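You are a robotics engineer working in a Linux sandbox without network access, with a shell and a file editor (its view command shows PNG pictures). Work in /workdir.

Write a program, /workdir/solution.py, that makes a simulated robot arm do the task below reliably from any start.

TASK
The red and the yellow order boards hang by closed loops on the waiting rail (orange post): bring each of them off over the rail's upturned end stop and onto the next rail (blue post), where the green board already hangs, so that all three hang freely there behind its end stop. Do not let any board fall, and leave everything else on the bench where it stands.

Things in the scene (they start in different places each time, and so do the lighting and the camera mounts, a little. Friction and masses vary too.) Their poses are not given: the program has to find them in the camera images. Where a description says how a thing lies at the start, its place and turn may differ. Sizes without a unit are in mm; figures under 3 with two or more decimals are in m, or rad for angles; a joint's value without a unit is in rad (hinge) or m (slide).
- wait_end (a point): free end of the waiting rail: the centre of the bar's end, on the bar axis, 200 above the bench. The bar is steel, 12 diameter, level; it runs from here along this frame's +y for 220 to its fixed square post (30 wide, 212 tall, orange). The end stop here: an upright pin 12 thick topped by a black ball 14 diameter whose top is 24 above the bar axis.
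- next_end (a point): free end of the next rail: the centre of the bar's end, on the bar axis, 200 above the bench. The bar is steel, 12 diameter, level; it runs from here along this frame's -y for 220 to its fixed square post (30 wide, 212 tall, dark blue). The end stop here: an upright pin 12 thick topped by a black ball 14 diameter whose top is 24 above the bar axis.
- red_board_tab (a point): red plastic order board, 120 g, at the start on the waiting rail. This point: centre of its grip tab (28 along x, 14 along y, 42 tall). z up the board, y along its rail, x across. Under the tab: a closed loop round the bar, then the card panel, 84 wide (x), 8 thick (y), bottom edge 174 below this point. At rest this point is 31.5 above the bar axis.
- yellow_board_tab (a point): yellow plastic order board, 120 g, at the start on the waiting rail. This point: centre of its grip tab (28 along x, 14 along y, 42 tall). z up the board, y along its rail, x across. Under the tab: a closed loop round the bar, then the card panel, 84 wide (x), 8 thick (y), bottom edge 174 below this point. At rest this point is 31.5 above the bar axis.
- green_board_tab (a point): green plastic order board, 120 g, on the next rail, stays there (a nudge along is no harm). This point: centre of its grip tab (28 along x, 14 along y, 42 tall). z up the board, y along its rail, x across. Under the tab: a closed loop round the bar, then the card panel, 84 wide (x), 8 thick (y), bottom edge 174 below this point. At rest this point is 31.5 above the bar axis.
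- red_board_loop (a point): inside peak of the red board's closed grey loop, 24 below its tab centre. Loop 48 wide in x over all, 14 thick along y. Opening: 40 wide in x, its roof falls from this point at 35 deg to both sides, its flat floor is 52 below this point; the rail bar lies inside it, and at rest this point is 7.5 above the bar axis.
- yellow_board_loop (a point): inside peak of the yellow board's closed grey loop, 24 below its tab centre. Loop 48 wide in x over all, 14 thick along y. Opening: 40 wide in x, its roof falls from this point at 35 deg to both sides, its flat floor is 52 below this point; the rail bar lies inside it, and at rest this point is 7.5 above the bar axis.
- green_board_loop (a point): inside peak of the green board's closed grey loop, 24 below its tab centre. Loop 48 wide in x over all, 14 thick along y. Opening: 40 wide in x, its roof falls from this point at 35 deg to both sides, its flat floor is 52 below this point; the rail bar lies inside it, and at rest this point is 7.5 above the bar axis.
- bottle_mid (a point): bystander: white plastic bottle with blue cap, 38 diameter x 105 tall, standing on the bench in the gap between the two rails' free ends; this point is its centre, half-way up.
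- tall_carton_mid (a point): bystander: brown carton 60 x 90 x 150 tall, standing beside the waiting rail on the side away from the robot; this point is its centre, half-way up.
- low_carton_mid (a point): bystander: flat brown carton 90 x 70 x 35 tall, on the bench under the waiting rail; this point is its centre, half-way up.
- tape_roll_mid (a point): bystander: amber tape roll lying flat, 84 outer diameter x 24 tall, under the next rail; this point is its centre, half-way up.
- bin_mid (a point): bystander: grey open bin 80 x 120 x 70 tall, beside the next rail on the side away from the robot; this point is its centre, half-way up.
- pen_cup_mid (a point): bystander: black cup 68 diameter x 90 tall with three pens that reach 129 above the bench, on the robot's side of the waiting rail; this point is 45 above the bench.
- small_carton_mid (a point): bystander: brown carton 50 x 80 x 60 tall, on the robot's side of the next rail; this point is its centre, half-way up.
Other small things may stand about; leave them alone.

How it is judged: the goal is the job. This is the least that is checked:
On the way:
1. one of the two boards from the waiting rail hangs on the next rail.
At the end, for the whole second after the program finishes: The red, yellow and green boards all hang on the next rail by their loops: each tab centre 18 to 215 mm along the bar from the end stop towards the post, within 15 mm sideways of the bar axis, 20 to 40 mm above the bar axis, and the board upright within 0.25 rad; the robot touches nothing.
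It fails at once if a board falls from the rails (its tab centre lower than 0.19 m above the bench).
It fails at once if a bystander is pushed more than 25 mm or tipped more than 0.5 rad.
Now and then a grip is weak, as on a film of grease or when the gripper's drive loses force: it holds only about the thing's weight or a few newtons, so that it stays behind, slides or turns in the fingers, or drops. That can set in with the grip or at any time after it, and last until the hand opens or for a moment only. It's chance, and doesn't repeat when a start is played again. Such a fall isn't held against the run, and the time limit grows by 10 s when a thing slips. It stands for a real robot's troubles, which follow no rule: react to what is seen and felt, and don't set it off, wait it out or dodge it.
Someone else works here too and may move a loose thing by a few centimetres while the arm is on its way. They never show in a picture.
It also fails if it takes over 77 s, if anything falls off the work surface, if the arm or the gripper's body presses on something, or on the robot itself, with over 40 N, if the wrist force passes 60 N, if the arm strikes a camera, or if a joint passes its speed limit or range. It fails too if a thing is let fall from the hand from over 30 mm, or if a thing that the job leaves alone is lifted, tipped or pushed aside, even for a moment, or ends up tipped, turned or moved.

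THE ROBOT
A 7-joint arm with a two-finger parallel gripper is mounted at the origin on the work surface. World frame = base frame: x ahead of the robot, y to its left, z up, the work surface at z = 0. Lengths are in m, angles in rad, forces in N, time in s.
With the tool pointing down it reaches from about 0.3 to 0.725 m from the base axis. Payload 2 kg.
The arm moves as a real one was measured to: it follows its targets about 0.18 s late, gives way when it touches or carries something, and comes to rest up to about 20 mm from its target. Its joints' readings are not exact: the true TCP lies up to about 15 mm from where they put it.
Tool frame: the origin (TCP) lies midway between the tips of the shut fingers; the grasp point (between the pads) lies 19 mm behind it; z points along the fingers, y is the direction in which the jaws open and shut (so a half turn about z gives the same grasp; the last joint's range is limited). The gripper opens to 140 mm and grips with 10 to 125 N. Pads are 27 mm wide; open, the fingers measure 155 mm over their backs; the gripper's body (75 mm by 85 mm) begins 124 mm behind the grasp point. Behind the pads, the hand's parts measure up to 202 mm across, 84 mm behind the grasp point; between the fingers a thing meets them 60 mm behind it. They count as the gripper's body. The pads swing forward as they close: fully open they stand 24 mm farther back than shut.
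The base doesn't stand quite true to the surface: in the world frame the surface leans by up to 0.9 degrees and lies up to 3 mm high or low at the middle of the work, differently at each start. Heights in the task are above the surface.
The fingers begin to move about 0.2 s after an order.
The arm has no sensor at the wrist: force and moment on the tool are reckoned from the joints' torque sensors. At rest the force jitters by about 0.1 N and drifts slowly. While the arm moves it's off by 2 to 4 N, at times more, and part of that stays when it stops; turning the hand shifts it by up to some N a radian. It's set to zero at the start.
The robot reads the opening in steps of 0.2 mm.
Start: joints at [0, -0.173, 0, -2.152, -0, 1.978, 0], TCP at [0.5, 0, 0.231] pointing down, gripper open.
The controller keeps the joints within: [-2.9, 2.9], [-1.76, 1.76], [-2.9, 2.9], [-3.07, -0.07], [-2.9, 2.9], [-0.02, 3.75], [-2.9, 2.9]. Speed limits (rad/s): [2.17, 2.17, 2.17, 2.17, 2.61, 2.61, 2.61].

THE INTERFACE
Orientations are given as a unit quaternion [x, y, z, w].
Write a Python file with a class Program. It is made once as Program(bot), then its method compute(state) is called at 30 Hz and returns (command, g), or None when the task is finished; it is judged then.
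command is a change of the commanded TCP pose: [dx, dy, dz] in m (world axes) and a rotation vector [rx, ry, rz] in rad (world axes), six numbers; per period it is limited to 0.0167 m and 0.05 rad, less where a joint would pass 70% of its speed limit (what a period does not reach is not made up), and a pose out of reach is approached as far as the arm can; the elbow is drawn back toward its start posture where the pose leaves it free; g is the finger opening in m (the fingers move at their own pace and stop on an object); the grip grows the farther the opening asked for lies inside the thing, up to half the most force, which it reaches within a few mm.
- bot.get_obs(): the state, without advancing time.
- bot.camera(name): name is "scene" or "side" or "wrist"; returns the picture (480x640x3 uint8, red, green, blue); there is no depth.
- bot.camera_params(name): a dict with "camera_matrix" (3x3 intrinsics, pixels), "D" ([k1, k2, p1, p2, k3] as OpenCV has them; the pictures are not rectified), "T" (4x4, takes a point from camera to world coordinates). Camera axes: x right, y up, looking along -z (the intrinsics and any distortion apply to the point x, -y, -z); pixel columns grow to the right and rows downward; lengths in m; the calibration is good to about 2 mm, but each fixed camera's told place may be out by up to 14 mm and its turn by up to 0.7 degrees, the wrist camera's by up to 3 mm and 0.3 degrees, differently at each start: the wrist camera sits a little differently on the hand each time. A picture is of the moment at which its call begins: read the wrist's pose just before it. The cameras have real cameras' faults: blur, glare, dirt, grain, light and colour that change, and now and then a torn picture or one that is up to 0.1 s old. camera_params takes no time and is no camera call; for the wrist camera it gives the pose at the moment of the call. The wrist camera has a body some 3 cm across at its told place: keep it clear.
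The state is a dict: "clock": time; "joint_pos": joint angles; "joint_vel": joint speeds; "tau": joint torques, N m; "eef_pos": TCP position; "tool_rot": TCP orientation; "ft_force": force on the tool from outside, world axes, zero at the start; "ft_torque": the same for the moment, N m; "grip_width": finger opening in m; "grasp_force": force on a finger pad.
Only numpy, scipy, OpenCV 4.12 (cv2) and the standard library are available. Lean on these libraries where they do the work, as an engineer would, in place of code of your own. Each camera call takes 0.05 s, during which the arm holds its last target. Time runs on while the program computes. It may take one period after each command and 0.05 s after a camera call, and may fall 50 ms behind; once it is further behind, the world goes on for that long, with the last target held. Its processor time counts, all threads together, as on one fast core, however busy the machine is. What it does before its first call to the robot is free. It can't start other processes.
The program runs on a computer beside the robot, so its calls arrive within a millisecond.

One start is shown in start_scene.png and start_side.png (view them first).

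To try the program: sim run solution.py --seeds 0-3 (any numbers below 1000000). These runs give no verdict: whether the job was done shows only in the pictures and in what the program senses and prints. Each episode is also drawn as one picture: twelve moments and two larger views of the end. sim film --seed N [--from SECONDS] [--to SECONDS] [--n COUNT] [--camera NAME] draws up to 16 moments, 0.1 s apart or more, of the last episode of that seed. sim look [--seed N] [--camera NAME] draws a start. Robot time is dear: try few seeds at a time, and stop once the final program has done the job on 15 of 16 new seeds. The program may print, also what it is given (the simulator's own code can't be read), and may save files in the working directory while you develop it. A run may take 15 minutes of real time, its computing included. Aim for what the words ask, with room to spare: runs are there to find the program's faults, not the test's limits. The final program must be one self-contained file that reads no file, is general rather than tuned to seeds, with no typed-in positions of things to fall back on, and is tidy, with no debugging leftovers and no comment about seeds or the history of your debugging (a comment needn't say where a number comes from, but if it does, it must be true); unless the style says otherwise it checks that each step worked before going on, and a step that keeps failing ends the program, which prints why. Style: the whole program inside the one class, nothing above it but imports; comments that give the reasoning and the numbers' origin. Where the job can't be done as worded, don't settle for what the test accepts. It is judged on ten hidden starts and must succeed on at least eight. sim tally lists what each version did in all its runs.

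View /workdir/start_scene.png

View /workdir/start_side.png

```bash
cd /workdir; ls -la; sim --help; sim run --help; sim look --help; sim film --help; nproc; python3 -c "import cv2,scipy,numpy;print(cv2.__version__,scipy.__version__,numpy.__version__)"
```

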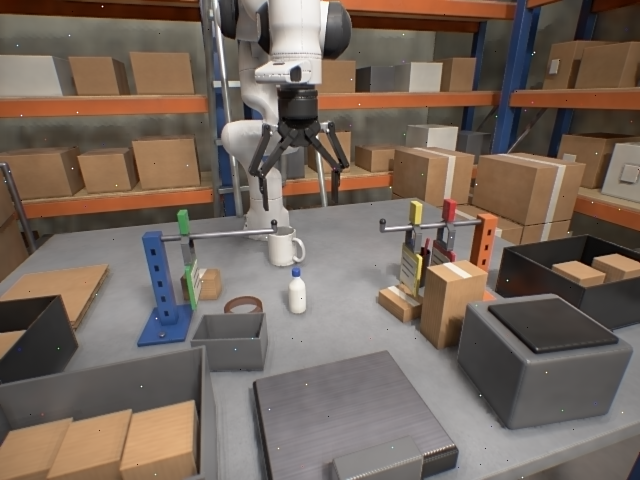

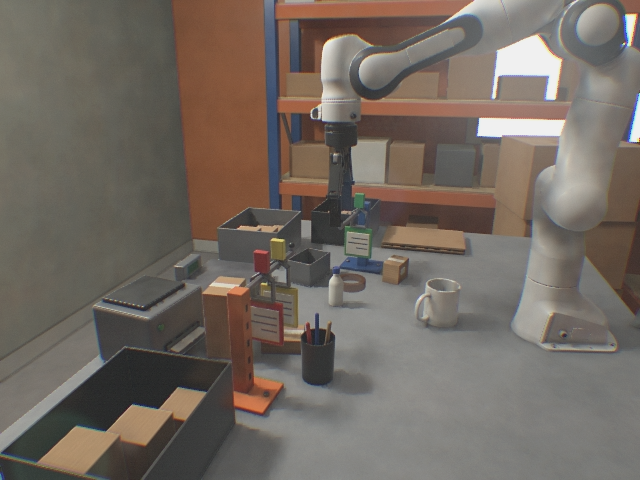

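```text
total 724
drwxr-xr-x  3 agent agent   4096 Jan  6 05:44 .
drwxr-xr-x 23 root  root    4096 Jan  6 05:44 ..
drwxr-xr-x  2 agent agent   4096 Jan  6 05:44 pics
-rw-r--r--  1 agent agent 334682 Jan  1  1970 start_scene.png
-rw-r--r--  1 agent agent 392685 Jan  1  1970 start_side.png
usage: sim [-h] {run,look,film,tally} ...

positional arguments:
  {run,look,film,tally}

options:
  -h, --help            show this help message and exit
usage: sim run [-h] [--seeds SEEDS] [--film] program

positional arguments:
  program

options:
  -h, --help     show this help message and exit
  --seeds SEEDS
  --film
usage: sim look [-h] [--seed SEED] [--camera CAMERA]

options:
  -h, --help       show this help message and exit
  --seed SEED
  --camera CAMERA
usage: sim film [-h] [--seed SEED] [--from START] [--to STOP] [--n N]
                [--camera CAMERA]

options:
  -h, --help       show this help message and exit
  --seed SEED
  --from START
  --to STOP
  --n N
  --camera CAMERA
4
4.12.0 1.16.1 2.3.5
```

```bash
cd /workdir; for s in 1 2 3; do sim look --seed $s; done; sim look --seed 1 --camera wrist; ls pics
```

```text
picture: /workdir/pics/look_1.png
picture: /workdir/pics/look_2.png
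picture: /workdir/pics/look_3.png
picture: /workdir/pics/look_4.png
look_1.png
look_2.png
look_3.png
look_4.png
```

View /workdir/pics/look_1.png

View /workdir/pics/look_2.png

View /workdir/pics/look_3.png

View /workdir/pics/look_4.png

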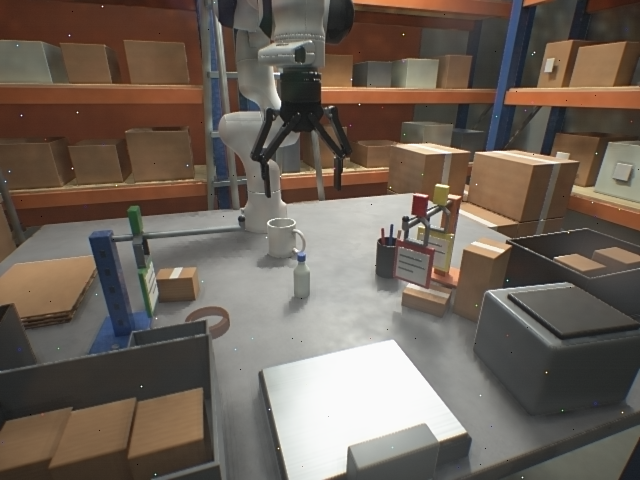

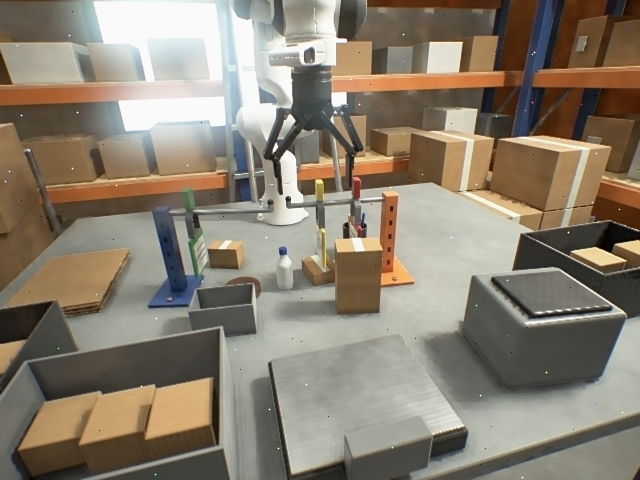

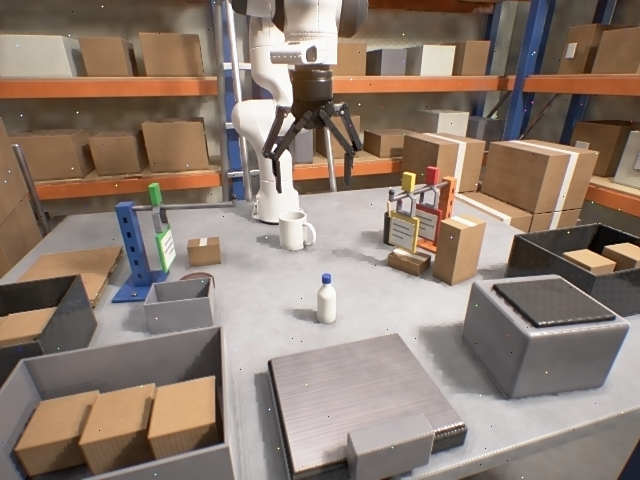

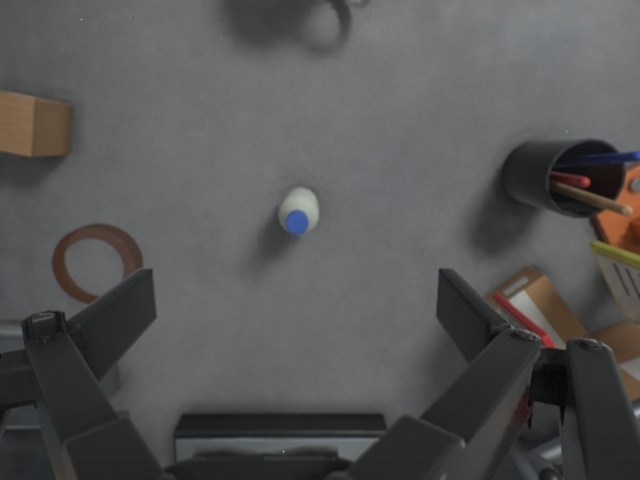

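```bash
mkdir -p /workdir/dev && cd /workdir && cat > dev/probe.py <<'E'
import numpy as np, cv2, pickle, time, os
from scipy.spatial.transform import Rotation as R
class Program:
    def __init__(s,bot):
        s.bot=bot; s.g=s.run(); s.log=[]; s.shots=[]
        s.tag=str(int(time.time()*1000)%10**8)
    def compute(s,st):
        s.st=st
        s.log.append({k:np.array(v) for k,v in st.items()}|{'cmd':getattr(s,'p',np.zeros(3)).copy()})
        try: return next(s.g)
        except StopIteration:
            pickle.dump((s.log,s.shots),open('/workdir/dev/probe_%s.pkl'%s.tag,'wb')); print(s.tag); return None
    def shot(s,n):
        o=s.bot.get_obs(); c=s.bot.camera_params(n); im=s.bot.camera(n)
        s.shots.append((n,o,c,im))
    def move(s,p,yaw,T,g=0.14):
        p0=s.p.copy(); y0=s.yaw; n=int(T*30)
        for i in range(1,n+1):
            u=i/n; u=u*u*(3-2*u)
            q=p0+(np.array(p)-p0)*u; y=y0+(yaw-y0)*u
            d=np.r_[q-s.p,0,0,y-s.yaw]; s.p=q; s.yaw=y
            yield d,g
        for i in range(20): yield np.zeros(6),g
    def run(s):
        s.p=np.array(s.st['eef_pos']); s.yaw=0
        print(s.st)
        for n in ('scene','side','wrist'):
            s.shot(n); print(n,s.shots[-1][2])
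        yield from s.move([0.5,0,0.36],0,1.0)
        for n in ('scene','side','wrist'): s.shot(n)
        for p,y in [([0.5,0.2,0.36],0),([0.58,0.2,0.33],0),([0.5,0.1,0.33],np.pi/2),([0.5,-0.2,0.36],0),([0.58,-0.2,0.33],0)]:
            yield from s.move(p,y,1.5)
            for n in ('scene','side','wrist'): s.shot(n)
        yield from s.move([0.5,0,0.36],0,1.5,0.0)
        for n in ('scene','side','wrist'): s.shot(n)
E
sim run dev/probe.py --seeds 1
```

```text
seed 1: ran (17.17 s)
  peaks (forces smoothed over 0.04 s; joint_speed as a share of its limit): {'wrist_N': 1.17, 'joint_speed': 0.63}
  printed:
    {'clock': 0.0, 'joint_pos': array([ 5.05243635e-07, -1.73920457e-01,  7.21625495e-07, -2.15508709e+00,
            5.46136754e-07,  1.97847345e+00, -1.09044025e-06]), 'joint_vel': array([-0.00099391, -0.00020893,  0.00124964,  0.00052867,  0.00063997,
            0.00088469,  0.00060049]), 'tau': array([-1.68927388e-02, -2.54040929e+01, -1.27495922e-01,  2.43467859e+01,
            6.80376326e-01,  2.68343248e+00,  4.02714387e-02]), 'eef_pos': array([4.98658898e-01, 7.50342890e-07, 2.29861186e-01]), 'tool_rot': array([ 9.99999093e-01,  1.04452327e-06, -1.34658879e-03, -1.88021537e-07]), 'ft_force': array([0., 0., 0.]), 'ft_torque': array([ 0.00636986, -0.01457394,  0.00431185]), 'grasp_force': 0.0, 'grip_width': 0.139957}
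    scene {'camera_matrix': array([[348.66666667,   0.        , 319.83333333],
           [  0.        , 348.66666667, 239.83333333],
           [  0.        ,   0.        ,   1.        ]]), 'D': array([0., 0., 0., 0., 0.]), 'T': array([[ 0.30933257, -0.35817311,  0.88092303,  1.17051312],
           [ 0.95092191,  0.10890406, -0.28963327, -0.18460856],
           [ 0.00780276,  0.92728201,  0.37428223,  0.41602389],
           [ 0.        ,  0.        ,  0.        ,  1.        ]])}
    side {'camera_matrix': array([[463.70666667,   0.        , 321.42      ],
           [  0.        , 463.87333333, 239.59333333],
           [  0.        ,   0.        ,   1.        ]]), 'D': array([ 8.700e-03, -5.664e-02, -3.500e-04,  8.000e-05,  3.764e-02]), 'T': array([[-0.97249753,  0.07415707, -0.22079241,  0.27523105],
           [-0.23284815, -0.33195036,  0.9141065 ,  1.07407195],
           [-0.00550466,  0.94037742,  0.34008824,  0.54576726],
           [ 0.        ,  0.        ,  0.        ,  1.        ]])}
    wrist {'camera_matrix': array([[422.93333333,   0.        , 319.1       ],
           [  0.        , 422.93333333, 233.36666667],
           [  0.        ,   0.        ,   1.        ]]), 'D': array([0.0232, 0.    , 0.    , 0.    , 0.    ]), 'T': array([[-1.09764134e-03, -9.74769200e-01, -2.23212460e-01,
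             4.24061167e-01],
           [ 9.99999398e-01, -1.07213346e-03, -2.35461759e-04,
             9.25170590e-03],
           [-9.79267751e-06, -2.23212584e-01,  9.74769789e-01,
             4.53137884e-01],
           [ 0.00000000e+00,  0.00000000e+00,  0.00000000e+00,
             1.00000000e+00]])}
    14360911
seed 1 drawn, picture: /workdir/pics/film_1_1.png
1 run
```

```bash
cd /workdir && cat > dev/v1.py <<'E'
import pickle,numpy as np,cv2,glob
from scipy.spatial.transform import Rotation as R
np.set_printoptions(precision=4,suppress=True,linewidth=200)
log,shots=pickle.load(open(glob.glob('dev/probe_*.pkl')[0],'rb'))
w=[s for s in shots if s[0]=='wrist']
for n,o,c,im in w:
    Rt=R.from_quat(o['tool_rot']).as_matrix(); H=np.eye(4);H[:3,:3]=Rt;H[:3,3]=o['eef_pos']
    print(o['clock'],o['eef_pos'],R.from_quat(o['tool_rot']).as_euler('xyz'),o['ft_force'],o['joint_pos'])
print(np.linalg.inv(H)@c['T'])
ims=[s[3][...,::-1] for s in w[1:7]]
cv2.imwrite('dev/a.png',np.vstack([np.hstack(ims[:2]),np.hstack(ims[2:4]),np.hstack(ims[4:6])]))
cv2.imwrite('dev/b.png',w[7][3][...,::-1])
for l in log[::4]: print('%.2f'%l['clock'],l['cmd'],(l['eef_pos']-l['cmd'])*1000,l['ft_force'],l['grip_width'])
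E
python3 dev/v1.py
```

View /workdir/dev/a.png

View /workdir/pics/film_1_1.png

```text
0.1 [0.4987 0.     0.2299] [-3.1416  0.0027  0.    ] [ 0.0817 -0.014   0.0376] [ 0.     -0.1739  0.     -2.1551  0.      1.9785  0.    ]
1.9167 [0.5011 0.     0.3558] [-3.1416 -0.0133 -0.    ] [0.4195 0.574  0.8603] [-0.     -0.1988  0.     -1.8629  0.      1.6774  0.    ]
4.2333 [0.5013 0.1974 0.3546] [ 3.1391 -0.014   0.0191] [ 0.1747  1.6034 -1.8217] [ 0.227  -0.0812  0.1452 -1.7356  0.0046  1.6676  0.3524]
6.55 [0.5753 0.2032 0.3252] [-3.1286  0.0061 -0.0161] [-1.8452  1.57   -0.5715] [ 0.277   0.1621  0.0605 -1.507   0.0046  1.6675  0.3525]
8.8667 [0.5005 0.1052 0.3271] [-3.1199 -0.0036  1.5362] [0.9542 7.895  1.1821] [ 0.2342 -0.1374 -0.0303 -1.8629  0.0046  1.7054 -1.3327]
11.1833 [ 0.5007 -0.1979  0.3546] [-3.1401 -0.0131  0.0203] [ 1.857   1.4103 -0.6887] [-0.1951 -0.0818 -0.1763 -1.7357 -0.008   1.6666 -0.3905]
13.5 [ 0.5753 -0.2009  0.3254] [3.13   0.0064 0.021 ] [0.1743 1.2444 0.9329] [-0.2586  0.1605 -0.0778 -1.5085 -0.0007  1.6666 -0.3564]
15.8167 [ 0.5084 -0.0039  0.3573] [ 3.1297 -0.0021  0.0202] [ 0.862   0.4867 -1.0117] [-0.0999 -0.1642  0.0908 -1.8189  0.003   1.6578 -0.0307]
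[[-0.0011 -0.9742 -0.2258 -0.0752]
 [-1.      0.0011  0.0002 -0.0093]
 [ 0.      0.2258 -0.9742 -0.2231]
 [ 0.      0.      0.      1.    ]]
0.00 [0. 0. 0.] [498.6589   0.0008 229.8612] [0. 0. 0.] 0.139957
0.28 [0.4987 0.     0.2362] [-0.0658 -0.0027 -6.3234] [-0.0519  0.0749 -0.0413] 0.139957
0.42 [0.4989 0.     0.2527] [ -0.0364  -0.002  -22.6089] [-0.982   0.9597 -0.5138] 0.139957
0.55 [0.4991 0.     0.2757] [  1.653    0.0022 -39.3536] [ 0.0681 -0.2638 -2.3829] 0.139957
0.68 [0.4994 0.     0.3014] [  2.1997  -0.0001 -46.9364] [ 0.5845  0.9252 -2.4322] 0.139957
0.82 [0.4997 0.     0.3263] [  2.1983  -0.0012 -45.1779] [ 0.9078  3.206  -1.8176] 0.139957
0.95 [0.4999 0.     0.3465] [  1.7232  -0.0001 -37.3986] [-0.467   2.5674 -0.4961] 0.139957
1.08 [0.5    0.     0.3583] [  1.4551  -0.0032 -25.4808] [1.0642 0.6007 0.2602] 0.139957
1.22 [0.5  0.   0.36] [  1.2809  -0.0024 -10.8716] [0.4486 1.0278 1.7489] 0.139957
1.35 [0.5  0.   0.36] [ 1.4506 -0.0001 -4.3705] [0.3424 0.3179 0.9376] 0.139957
1.48 [0.5  0.   0.36] [ 1.2805  0.0013 -4.1068] [0.28   0.3513 1.0217] 0.139957
1.62 [0.5  0.   0.36] [ 1.1694 -0.0013 -4.232 ] [0.6517 0.7978 1.0239] 0.139957
1.75 [0.5  0.   0.36] [ 1.1528 -0.0005 -4.2423] [0.5646 0.5837 1.0113] 0.139957
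2.03 [0.5    0.0012 0.36  ] [ 1.1498 -1.1509 -4.2432] [0.603  0.6203 1.0241] 0.139957
2.17 [0.5    0.0097 0.36  ] [ 1.1432 -9.631  -4.2461] [0.3098 0.3699 0.5547] 0.139957
2.30 [0.5    0.0252 0.36  ] [  1.1274 -21.898   -4.265 ] [-0.0235  0.4025  0.0942] 0.139957
2.43 [0.5   0.046 0.36 ] [  0.9385 -31.5424  -4.4601] [-0.1192 -0.1056  0.138 ] 0.139957
2.57 [0.5    0.0704 0.36  ] [  0.1705 -36.8854  -5.0062] [ 1.4258 -0.8778 -0.4505] 0.139957
2.70 [0.5    0.0967 0.36  ] [ -0.5563 -39.2426  -5.3122] [ 0.024   0.9914 -0.1709] 0.139957
2.83 [0.5    0.1231 0.36  ] [ -0.944  -39.4952  -5.3208] [-0.2607  1.0102 -0.0268] 0.139957
2.97 [0.5    0.1481 0.36  ] [ -1.0307 -38.0122  -5.3423] [-0.018   0.3644  0.8085] 0.139957
3.10 [0.5  0.17 0.36] [ -0.8276 -34.379   -5.4928] [-0.5388  0.6913 -0.5414] 0.139957
3.23 [0.5   0.187 0.36 ] [ -0.4205 -28.0786  -5.7408] [ 1.0939  0.3049 -0.7618] 0.139957
3.37 [0.5    0.1975 0.36  ] [ -0.1774 -19.3522  -6.0128] [-0.1007  2.4896  0.5612] 0.139957
3.50 [0.5  0.2  0.36] [ 0.1148 -8.7519 -6.196 ] [ 2.0662  1.6773 -2.1292] 0.139957
3.63 [0.5  0.2  0.36] [ 0.6745 -2.9999 -6.2619] [ 1.5816  0.7925 -1.2747] 0.139957
3.77 [0.5  0.2  0.36] [ 1.225  -2.3911 -6.0678] [ 0.5866  1.7395 -2.3317] 0.139957
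3.90 [0.5  0.2  0.36] [ 1.4297 -2.8184 -5.6748] [ 0.0137  1.7788 -1.3075] 0.139957
4.03 [0.5  0.2  0.36] [ 1.4519 -2.89   -5.4491] [-0.0916  1.8667 -1.372 ] 0.139957
4.32 [0.5001 0.2    0.36  ] [ 1.1431 -2.4979 -5.321 ] [ 0.0045  1.9291 -1.5673] 0.139957
4.45 [0.5027 0.2    0.359 ] [-1.481  -2.4836 -4.3446] [-0.4917  1.7115 -1.8958] 0.139957
4.58 [0.5083 0.2    0.3569] [-6.3154 -2.5223 -2.5152] [-0.6675  1.7203 -1.2962] 0.139957
4.72 [0.5162 0.2    0.3539] [-11.4598  -2.5164  -0.727 ] [-1.1034  2.0041 -0.3639] 0.139957
4.85 [0.5256 0.2    0.3504] [-15.863   -2.4542   0.3531] [0.3056 0.0757 2.2582] 0.139957
4.98 [0.536  0.2    0.3465] [-19.1312  -2.242    0.6789] [-0.9439 -0.7893  0.7456] 0.139957
5.12 [0.5466 0.2    0.3425] [-21.1575  -1.7969   0.5302] [0.1004 2.1131 1.8353] 0.139957
5.25 [0.5569 0.2    0.3387] [-21.8832  -1.1643   0.0978] [-0.6564  2.2408  0.5079] 0.139957
5.38 [0.566  0.2    0.3353] [-21.2551  -0.422   -0.5957] [-0.3423  0.8734  0.596 ] 0.139957
5.52 [0.5733 0.2    0.3325] [-19.2281   0.3513  -1.5951] [0.3018 1.3646 0.4534] 0.139957
5.65 [0.5782 0.2    0.3307] [-15.807    1.1153  -2.9509] [-1.4713  0.968  -0.9003] 0.139957
5.78 [0.58 0.2  0.33] [-11.0407   1.8265  -4.6528] [-0.0743 -0.634   0.6934] 0.139957
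5.92 [0.58 0.2  0.33] [-7.0048  2.4377 -5.9264] [-1.2811  1.4102  0.4686] 0.139957
6.05 [0.58 0.2  0.33] [-5.4591  2.9167 -5.9111] [-1.3499  0.7903  0.3435] 0.139957
6.18 [0.58 0.2  0.33] [-5.0235  3.2576 -5.2092] [-1.8914  0.7563 -0.3659] 0.139957
6.32 [0.58 0.2  0.33] [-4.8035  3.3802 -4.8395] [-2.6618  1.442  -0.6113] 0.139957
6.45 [0.58 0.2  0.33] [-4.7392  3.267  -4.8199] [-2.6308  1.4969 -0.4375] 0.139957
6.73 [0.5782 0.1978 0.33  ] [-2.8991  5.3351 -4.8425] [-1.8407  1.5837 -0.4569] 0.139957
6.87 [0.5733 0.1916 0.33  ] [ 2.177  10.9664 -4.8528] [ 0.09    2.8747 -0.5423] 0.139957
7.00 [0.566  0.1825 0.33  ] [10.3511 17.7567 -4.8348] [2.5293 1.8331 0.6661] 0.139957
7.13 [0.5569 0.1711 0.33  ] [18.2233 23.41   -4.8767] [1.1478 2.9195 0.9496] 0.139957
7.27 [0.5466 0.1583 0.33  ] [21.7101 25.5438 -4.5395] [ 2.4311  2.55   -0.2021] 0.139957
7.40 [0.536 0.145 0.33 ] [22.1087 24.7003 -3.0139] [ 3.4946  4.9661 -0.6855] 0.139957
7.53 [0.5256 0.132  0.33  ] [21.4921 22.923  -1.3109] [ 3.1885  5.2337 -1.4205] 0.139957
7.67 [0.5162 0.1202 0.33  ] [19.7933 20.8394 -0.4652] [3.8753 6.0483 0.1727] 0.139957
7.80 [0.5083 0.1104 0.33  ] [16.8744 18.1888 -0.4096] [2.931  6.4551 0.1059] 0.139957
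7.93 [0.5027 0.1034 0.33  ] [12.8488 14.7225 -0.6874] [3.3808 6.1363 0.3623] 0.139957
8.07 [0.5001 0.1001 0.33  ] [ 7.797  10.3036 -1.0085] [1.4498 8.5741 1.002 ] 0.139957
8.20 [0.5  0.1  0.33] [ 2.8965  6.1572 -1.3117] [2.4136 8.3031 0.1262] 0.139957
8.33 [0.5  0.1  0.33] [ 0.8245  5.3032 -1.7342] [2.6445 7.2375 0.4741] 0.139957
8.47 [0.5  0.1  0.33] [ 0.5729  5.2536 -2.4402] [1.2912 7.7893 0.5731] 0.139957
8.60 [0.5  0.1  0.33] [ 0.5347  5.2483 -2.8895] [1.4188 7.7691 0.8233] 0.139957
8.73 [0.5  0.1  0.33] [ 0.5292  5.2464 -2.9495] [1.3002 7.8736 0.9041] 0.139957
9.02 [0.5    0.0962 0.3304] [ 0.5391  9.0738 -3.3295] [0.9999 7.8002 0.874 ] 0.139957
9.15 [0.5    0.0805 0.332 ] [ 0.8546 23.1577 -4.8641] [1.6269 7.7567 1.7588] 0.139957
9.28 [0.5    0.055  0.3345] [ 2.3252 38.12   -6.8341] [ 0.902  11.2746 -0.0611] 0.139957
9.42 [0.5    0.0222 0.3378] [ 4.6589 48.8798 -8.2241] [ 2.2329  8.3137 -0.6499] 0.139957
9.55 [ 0.5    -0.0153  0.3415] [ 7.1972 54.686  -8.7727] [ 3.395   8.1091 -0.0081] 0.139957
9.68 [ 0.5    -0.055   0.3455] [ 8.6732 56.5733 -9.3496] [3.5981 6.5032 0.8351] 0.139957
9.82 [ 0.5    -0.0944  0.3494] [  7.2261  55.6906 -11.4861] [ 2.9674  5.8888 -0.2409] 0.139957
9.95 [ 0.5    -0.131   0.3531] [  4.1546  52.4175 -12.9594] [ 3.7196  3.3575 -1.5581] 0.139957
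10.08 [ 0.5    -0.1621  0.3562] [  0.3257  46.6904 -10.9035] [2.9892 2.8533 0.1465] 0.139957
10.22 [ 0.5    -0.1854  0.3585] [-1.9639 37.1943 -8.0677] [ 1.1392  1.1636 -0.8726] 0.139957
10.35 [ 0.5    -0.1983  0.3598] [-2.4421 23.6079 -6.5526] [0.9381 0.411  0.6908] 0.139957
10.48 [ 0.5  -0.2   0.36] [-1.7275  8.0602 -6.0144] [1.4816 2.2749 2.0238] 0.139957
10.62 [ 0.5  -0.2   0.36] [-0.4379  1.6523 -6.3215] [ 1.5848  1.2705 -1.0797] 0.139957
10.75 [ 0.5  -0.2   0.36] [ 0.5654  1.5626 -6.3384] [ 1.0193  0.6914 -0.536 ] 0.139957
10.88 [ 0.5  -0.2   0.36] [ 0.9254  2.4694 -5.8159] [ 2.2863  1.1307 -0.0986] 0.139957
11.02 [ 0.5  -0.2   0.36] [ 0.9404  2.5054 -5.4542] [ 1.932   1.4334 -0.586 ] 0.139957
11.30 [ 0.5005 -0.2     0.3598] [ 0.1873  1.8938 -5.1664] [ 1.5815  0.6288 -1.1222] 0.139957
11.43 [ 0.5039 -0.2     0.3585] [-3.1995  1.9426 -3.8802] [ 1.4022  0.5488 -0.8678] 0.139957
11.57 [ 0.5101 -0.2     0.3562] [-8.4018  2.0575 -1.8736] [ 1.472   0.7583 -0.6886] 0.139957
11.70 [ 0.5184 -0.2     0.3531] [-13.5136   2.1242  -0.1248] [-0.7672  0.3374 -0.6665] 0.139957
11.83 [ 0.5282 -0.2     0.3494] [-17.6751   2.1171   0.7988] [-0.8329 -0.8822  1.313 ] 0.139957
11.97 [ 0.5387 -0.2     0.3455] [-20.6313   1.9398   0.9917] [0.413  0.3923 0.7241] 0.139957
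12.10 [ 0.5493 -0.2     0.3415] [-22.3148   1.5317   0.7671] [-0.2551  0.4439  0.3844] 0.139957
12.23 [ 0.5593 -0.2     0.3378] [-22.5528   1.3222   0.2696] [-1.6451  2.5143  1.3307] 0.139957
12.37 [ 0.568  -0.2     0.3345] [-21.3417   1.2315  -0.4979] [-0.9691  0.7772 -0.1619] 0.139957
12.50 [ 0.5748 -0.2     0.332 ] [-18.7778   0.9891  -1.5855] [-0.5156  1.8268  1.6587] 0.139957
12.63 [ 0.579  -0.2     0.3304] [-14.8919   0.592   -3.0347] [-0.7966  2.4933  1.6482] 0.139957
12.77 [ 0.58 -0.2   0.33] [-9.8775  0.071  -4.7916] [-1.8423  1.4648  0.5773] 0.139957
12.90 [ 0.58 -0.2   0.33] [-6.5353 -0.4839 -5.7499] [ 0.7891  1.8213 -0.5317] 0.139957
13.03 [ 0.58 -0.2   0.33] [-5.4258 -0.9005 -5.4802] [0.3694 0.4359 0.5093] 0.139957
13.17 [ 0.58 -0.2   0.33] [-5.0296 -1.1535 -4.802 ] [-0.2255  0.5501  0.1025] 0.139957
13.30 [ 0.58 -0.2   0.33] [-4.8381 -1.1373 -4.5537] [-0.227   1.1808  0.3276] 0.139957
13.58 [ 0.5799 -0.1997  0.33  ] [-4.6011 -1.1073 -4.6305] [0.2171 1.0713 0.7117] 0.139957
13.72 [ 0.5773 -0.1931  0.331 ] [-1.9026 -7.4659 -5.6276] [-0.0341  1.194   0.3119] 0.139957
13.85 [ 0.5717 -0.1792  0.3331] [  4.6288 -18.6447  -7.7486] [ 0.2661  1.3256 -0.9252] 0.11764000000000001
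13.98 [ 0.5638 -0.1596  0.3361] [ 14.8934 -29.9512  -9.5641] [ 1.0876 -0.5402 -0.0266] 0.084251
14.12 [ 0.5544 -0.1359  0.3396] [ 23.2    -37.7573 -10.2305] [ 1.5644 -0.3689 -0.4597] 0.051035000000000004
14.25 [ 0.544  -0.11    0.3435] [ 27.5858 -40.3629  -9.4399] [ 0.6442 -1.5602  0.8629] 0.017646000000000002
14.38 [ 0.5334 -0.0834  0.3475] [ 29.1966 -39.345   -7.6174] [-0.1228 -0.3685 -1.2664] 0.0
14.52 [ 0.5231 -0.0579  0.3513] [ 28.769  -36.6743  -5.9509] [ 0.5044  0.9782 -0.005 ] 0.0
14.65 [ 0.514  -0.0351  0.3547] [ 26.6324 -32.922   -4.9164] [0.7923 0.4758 0.1485] 0.0
14.78 [ 0.5067 -0.0167  0.3575] [ 23.3015 -27.7865  -4.1633] [ 1.2326  0.1589 -0.0672] 0.0
14.92 [ 0.5018 -0.0045  0.3593] [ 19.1737 -20.4844  -3.3004] [-0.6945  2.0575  1.1372] 0.0
15.05 [0.5  0.   0.36] [ 14.2712 -10.846   -2.1102] [-0.5109  1.4883 -0.53  ] 0.0
15.18 [0.5  0.   0.36] [10.4544 -4.1968 -1.2987] [0.877  0.4467 0.1637] 0.0
15.32 [0.5  0.   0.36] [ 9.0653 -3.5069 -1.6372] [ 1.4153  0.6307 -1.5494] 0.0
15.45 [0.5  0.   0.36] [ 8.588  -3.5151 -2.3995] [ 1.978   0.26   -0.4013] 0.0
15.58 [0.5  0.   0.36] [ 8.4056 -3.6631 -2.683 ] [ 1.3652 -0.0159 -0.7592] 0.0
15.72 [0.5  0.   0.36] [ 8.3977 -3.8801 -2.6786] [ 1.1411  0.1945 -0.8221] 0.0
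```

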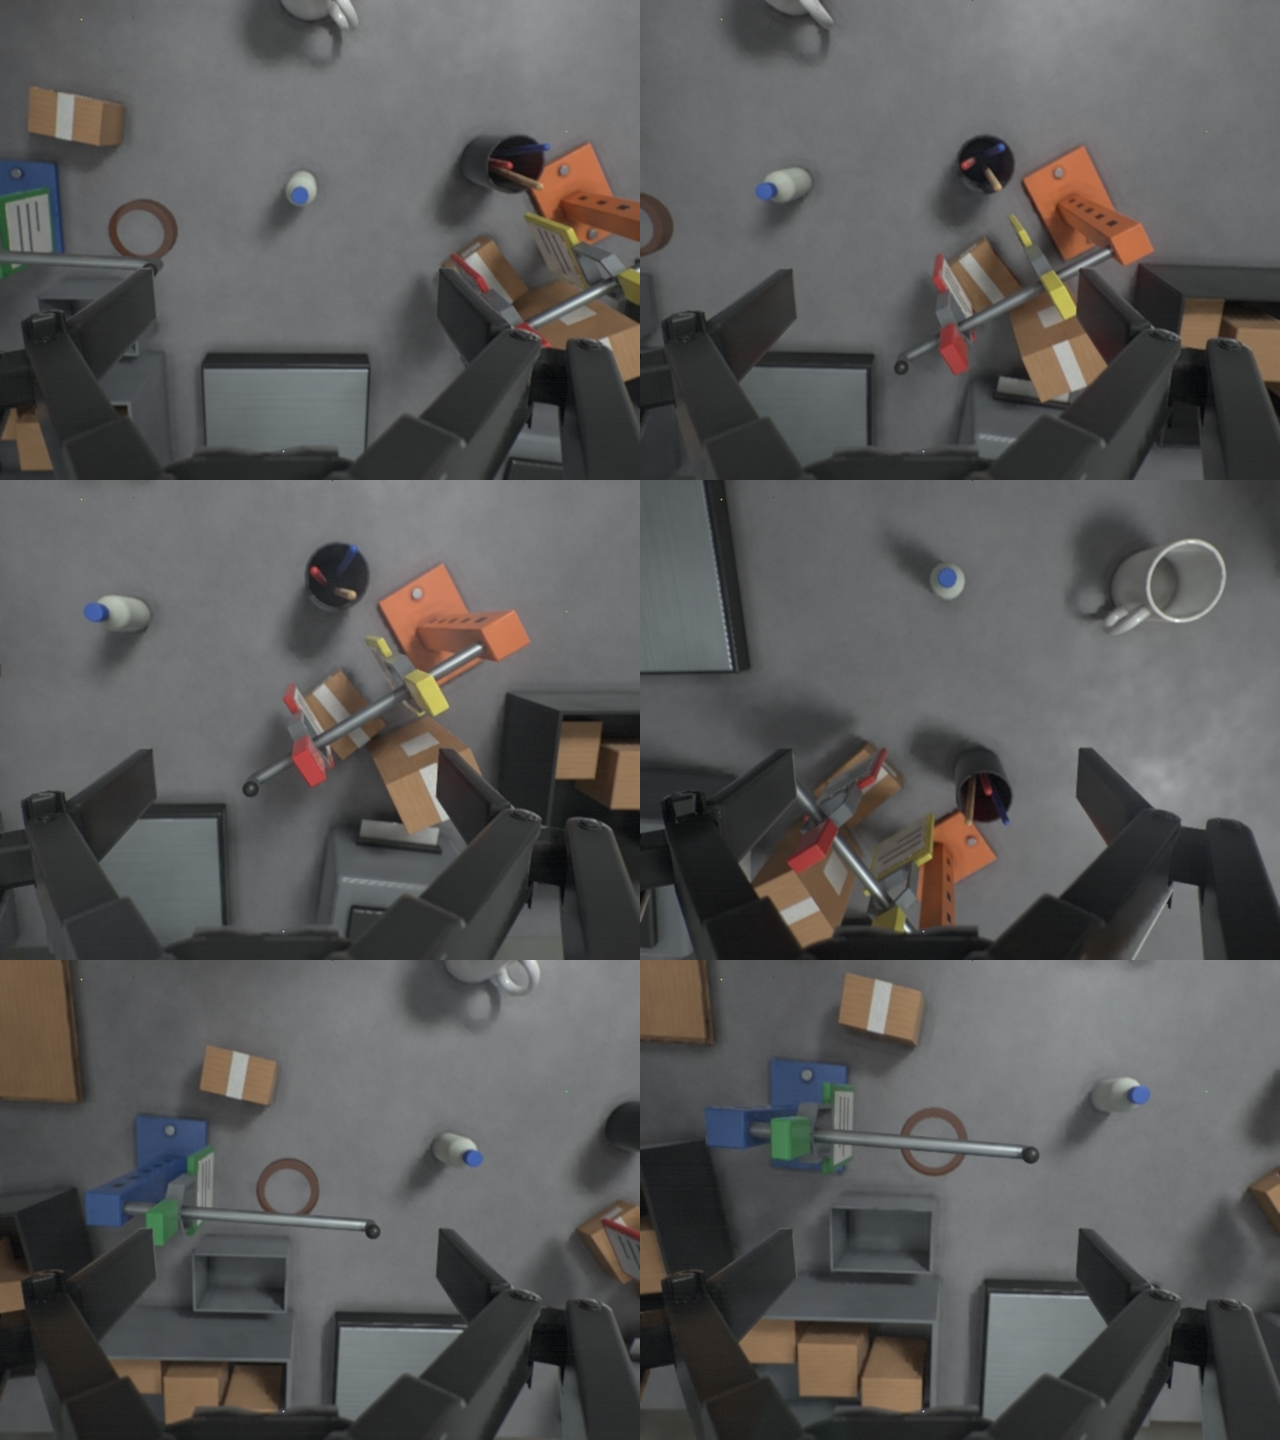

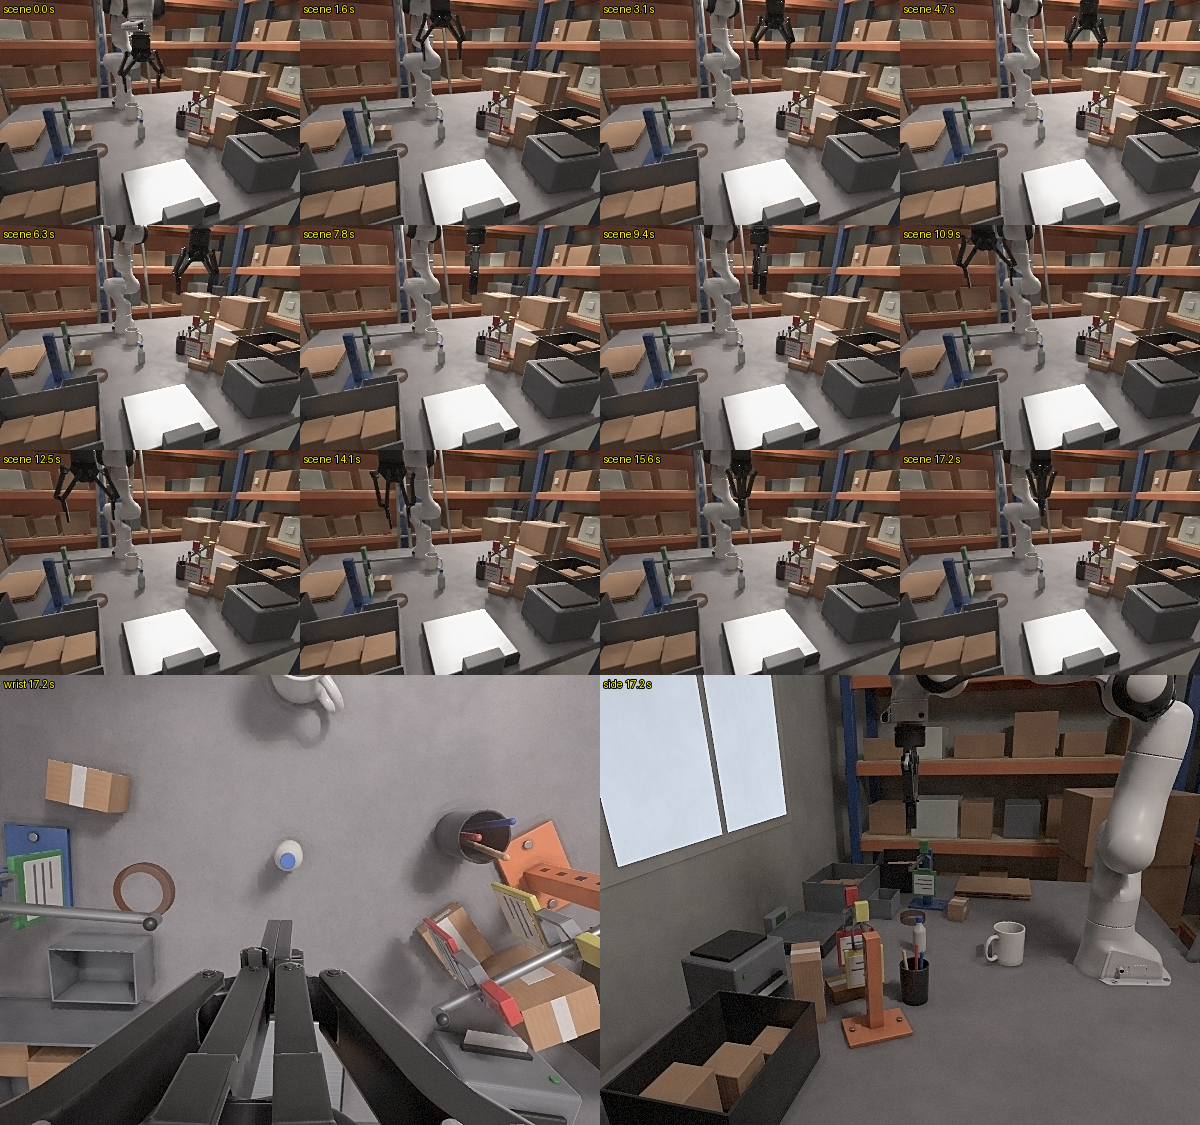

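```bash
cd /workdir && mkdir -p dev/d1 && cat > dev/probe2.py <<'E'
import numpy as np, cv2, pickle, time, os
from collections import deque
from scipy.spatial.transform import Rotation as R
class Program:
    def __init__(s,bot):
        s.bot=bot; s.gen=s.run(); s.log=[]; s.shots=[]; s.g=0.14
    def compute(s,st):
        s.st=st
        try: return next(s.gen)
        except StopIteration:
            tag='%.5f'%s.shots[0][2]['T'][0,3]
            pickle.dump((s.log,s.shots),open('/workdir/dev/d1/%s.pkl'%tag,'wb')); print(tag); return None
    def shot(s,n):
        o=s.bot.get_obs(); c=s.bot.camera_params(n); im=s.bot.camera(n)
        s.shots.append((n,o,c,im))
    def rot(s,yaw): return R.from_euler('z',yaw)*R.from_quat([1,0,0,0])
    def step(s,p,yaw):
        d=np.r_[p-s.p,0,0,yaw-s.yaw]; s.p=p; s.yaw=yaw
        s.hist.append((p,yaw)); pp=(s.hist[0][0]+s.hist[1][0])/2; yy=(s.hist[0][1]+s.hist[1][1])/2
        e=np.r_[pp-s.st['eef_pos'],(s.rot(yy)*R.from_quat(s.st['tool_rot']).inv()).as_rotvec()]
        s.log.append(dict(s.st,ref=p,e=e))
        return d+e*2.5/30,s.g
    def move(s,p,yaw,T,w=15):
        p0=s.p.copy(); y0=s.yaw; n=int(T*30)
        for i in range(1,n+1):
            u=i/n; u=u*u*(3-2*u)
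            yield s.step(p0+(np.array(p)-p0)*u,y0+(yaw-y0)*u)
        for i in range(w): yield s.step(s.p,s.yaw)
    def run(s):
        s.p=np.array(s.st['eef_pos']); s.yaw=0; s.hist=deque([(s.p,0)]*7,7)
        for n in ('scene','side','wrist'): s.shot(n)
        yield from s.move([0.5,0,0.32],0,0.6,0)
        s.g=0.045
        for p,y in [([0.57,-0.17,0.42],0),([0.58,-0.22,0.32],0),([0.57,0.17,0.42],0),([0.58,0.22,0.32],0)]:
            yield from s.move(p,y,0.6+np.linalg.norm(p-s.p)/0.35)
            s.shot('wrist')
        for n in ('scene','side'): s.shot(n)
E
sim run dev/probe2.py --seeds 0-7 | grep -v drawn
```

```text
seed 0: ran (9.05 s)
  peaks (forces smoothed over 0.04 s; joint_speed as a share of its limit): {'wrist_N': 1.82, 'joint_speed': 0.53}
  printed:
    1.15918
seed 1: ran (9.05 s)
  peaks (forces smoothed over 0.04 s; joint_speed as a share of its limit): {'wrist_N': 1.8, 'joint_speed': 0.53}
  printed:
    1.17051
seed 2: ran (9.05 s)
  peaks (forces smoothed over 0.04 s; joint_speed as a share of its limit): {'wrist_N': 1.83, 'joint_speed': 0.53}
  printed:
    1.17461
seed 3: ran (9.05 s)
  peaks (forces smoothed over 0.04 s; joint_speed as a share of its limit): {'wrist_N': 1.81, 'joint_speed': 0.53}
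  printed:
    1.17089
seed 4: ran (9.05 s)
  peaks (forces smoothed over 0.04 s; joint_speed as a share of its limit): {'wrist_N': 1.81, 'joint_speed': 0.53}
  printed:
    1.17836
seed 5: ran (9.05 s)
  peaks (forces smoothed over 0.04 s; joint_speed as a share of its limit): {'wrist_N': 1.83, 'joint_speed': 0.53}
  printed:
    1.16932
seed 6: ran (9.05 s)
  peaks (forces smoothed over 0.04 s; joint_speed as a share of its limit): {'wrist_N': 1.84, 'joint_speed': 0.53}
  printed:
    1.16751
seed 7: ran (9.05 s)
  peaks (forces smoothed over 0.04 s; joint_speed as a share of its limit): {'wrist_N': 1.84, 'joint_speed': 0.53}
  printed:
    1.14814
8 run
```

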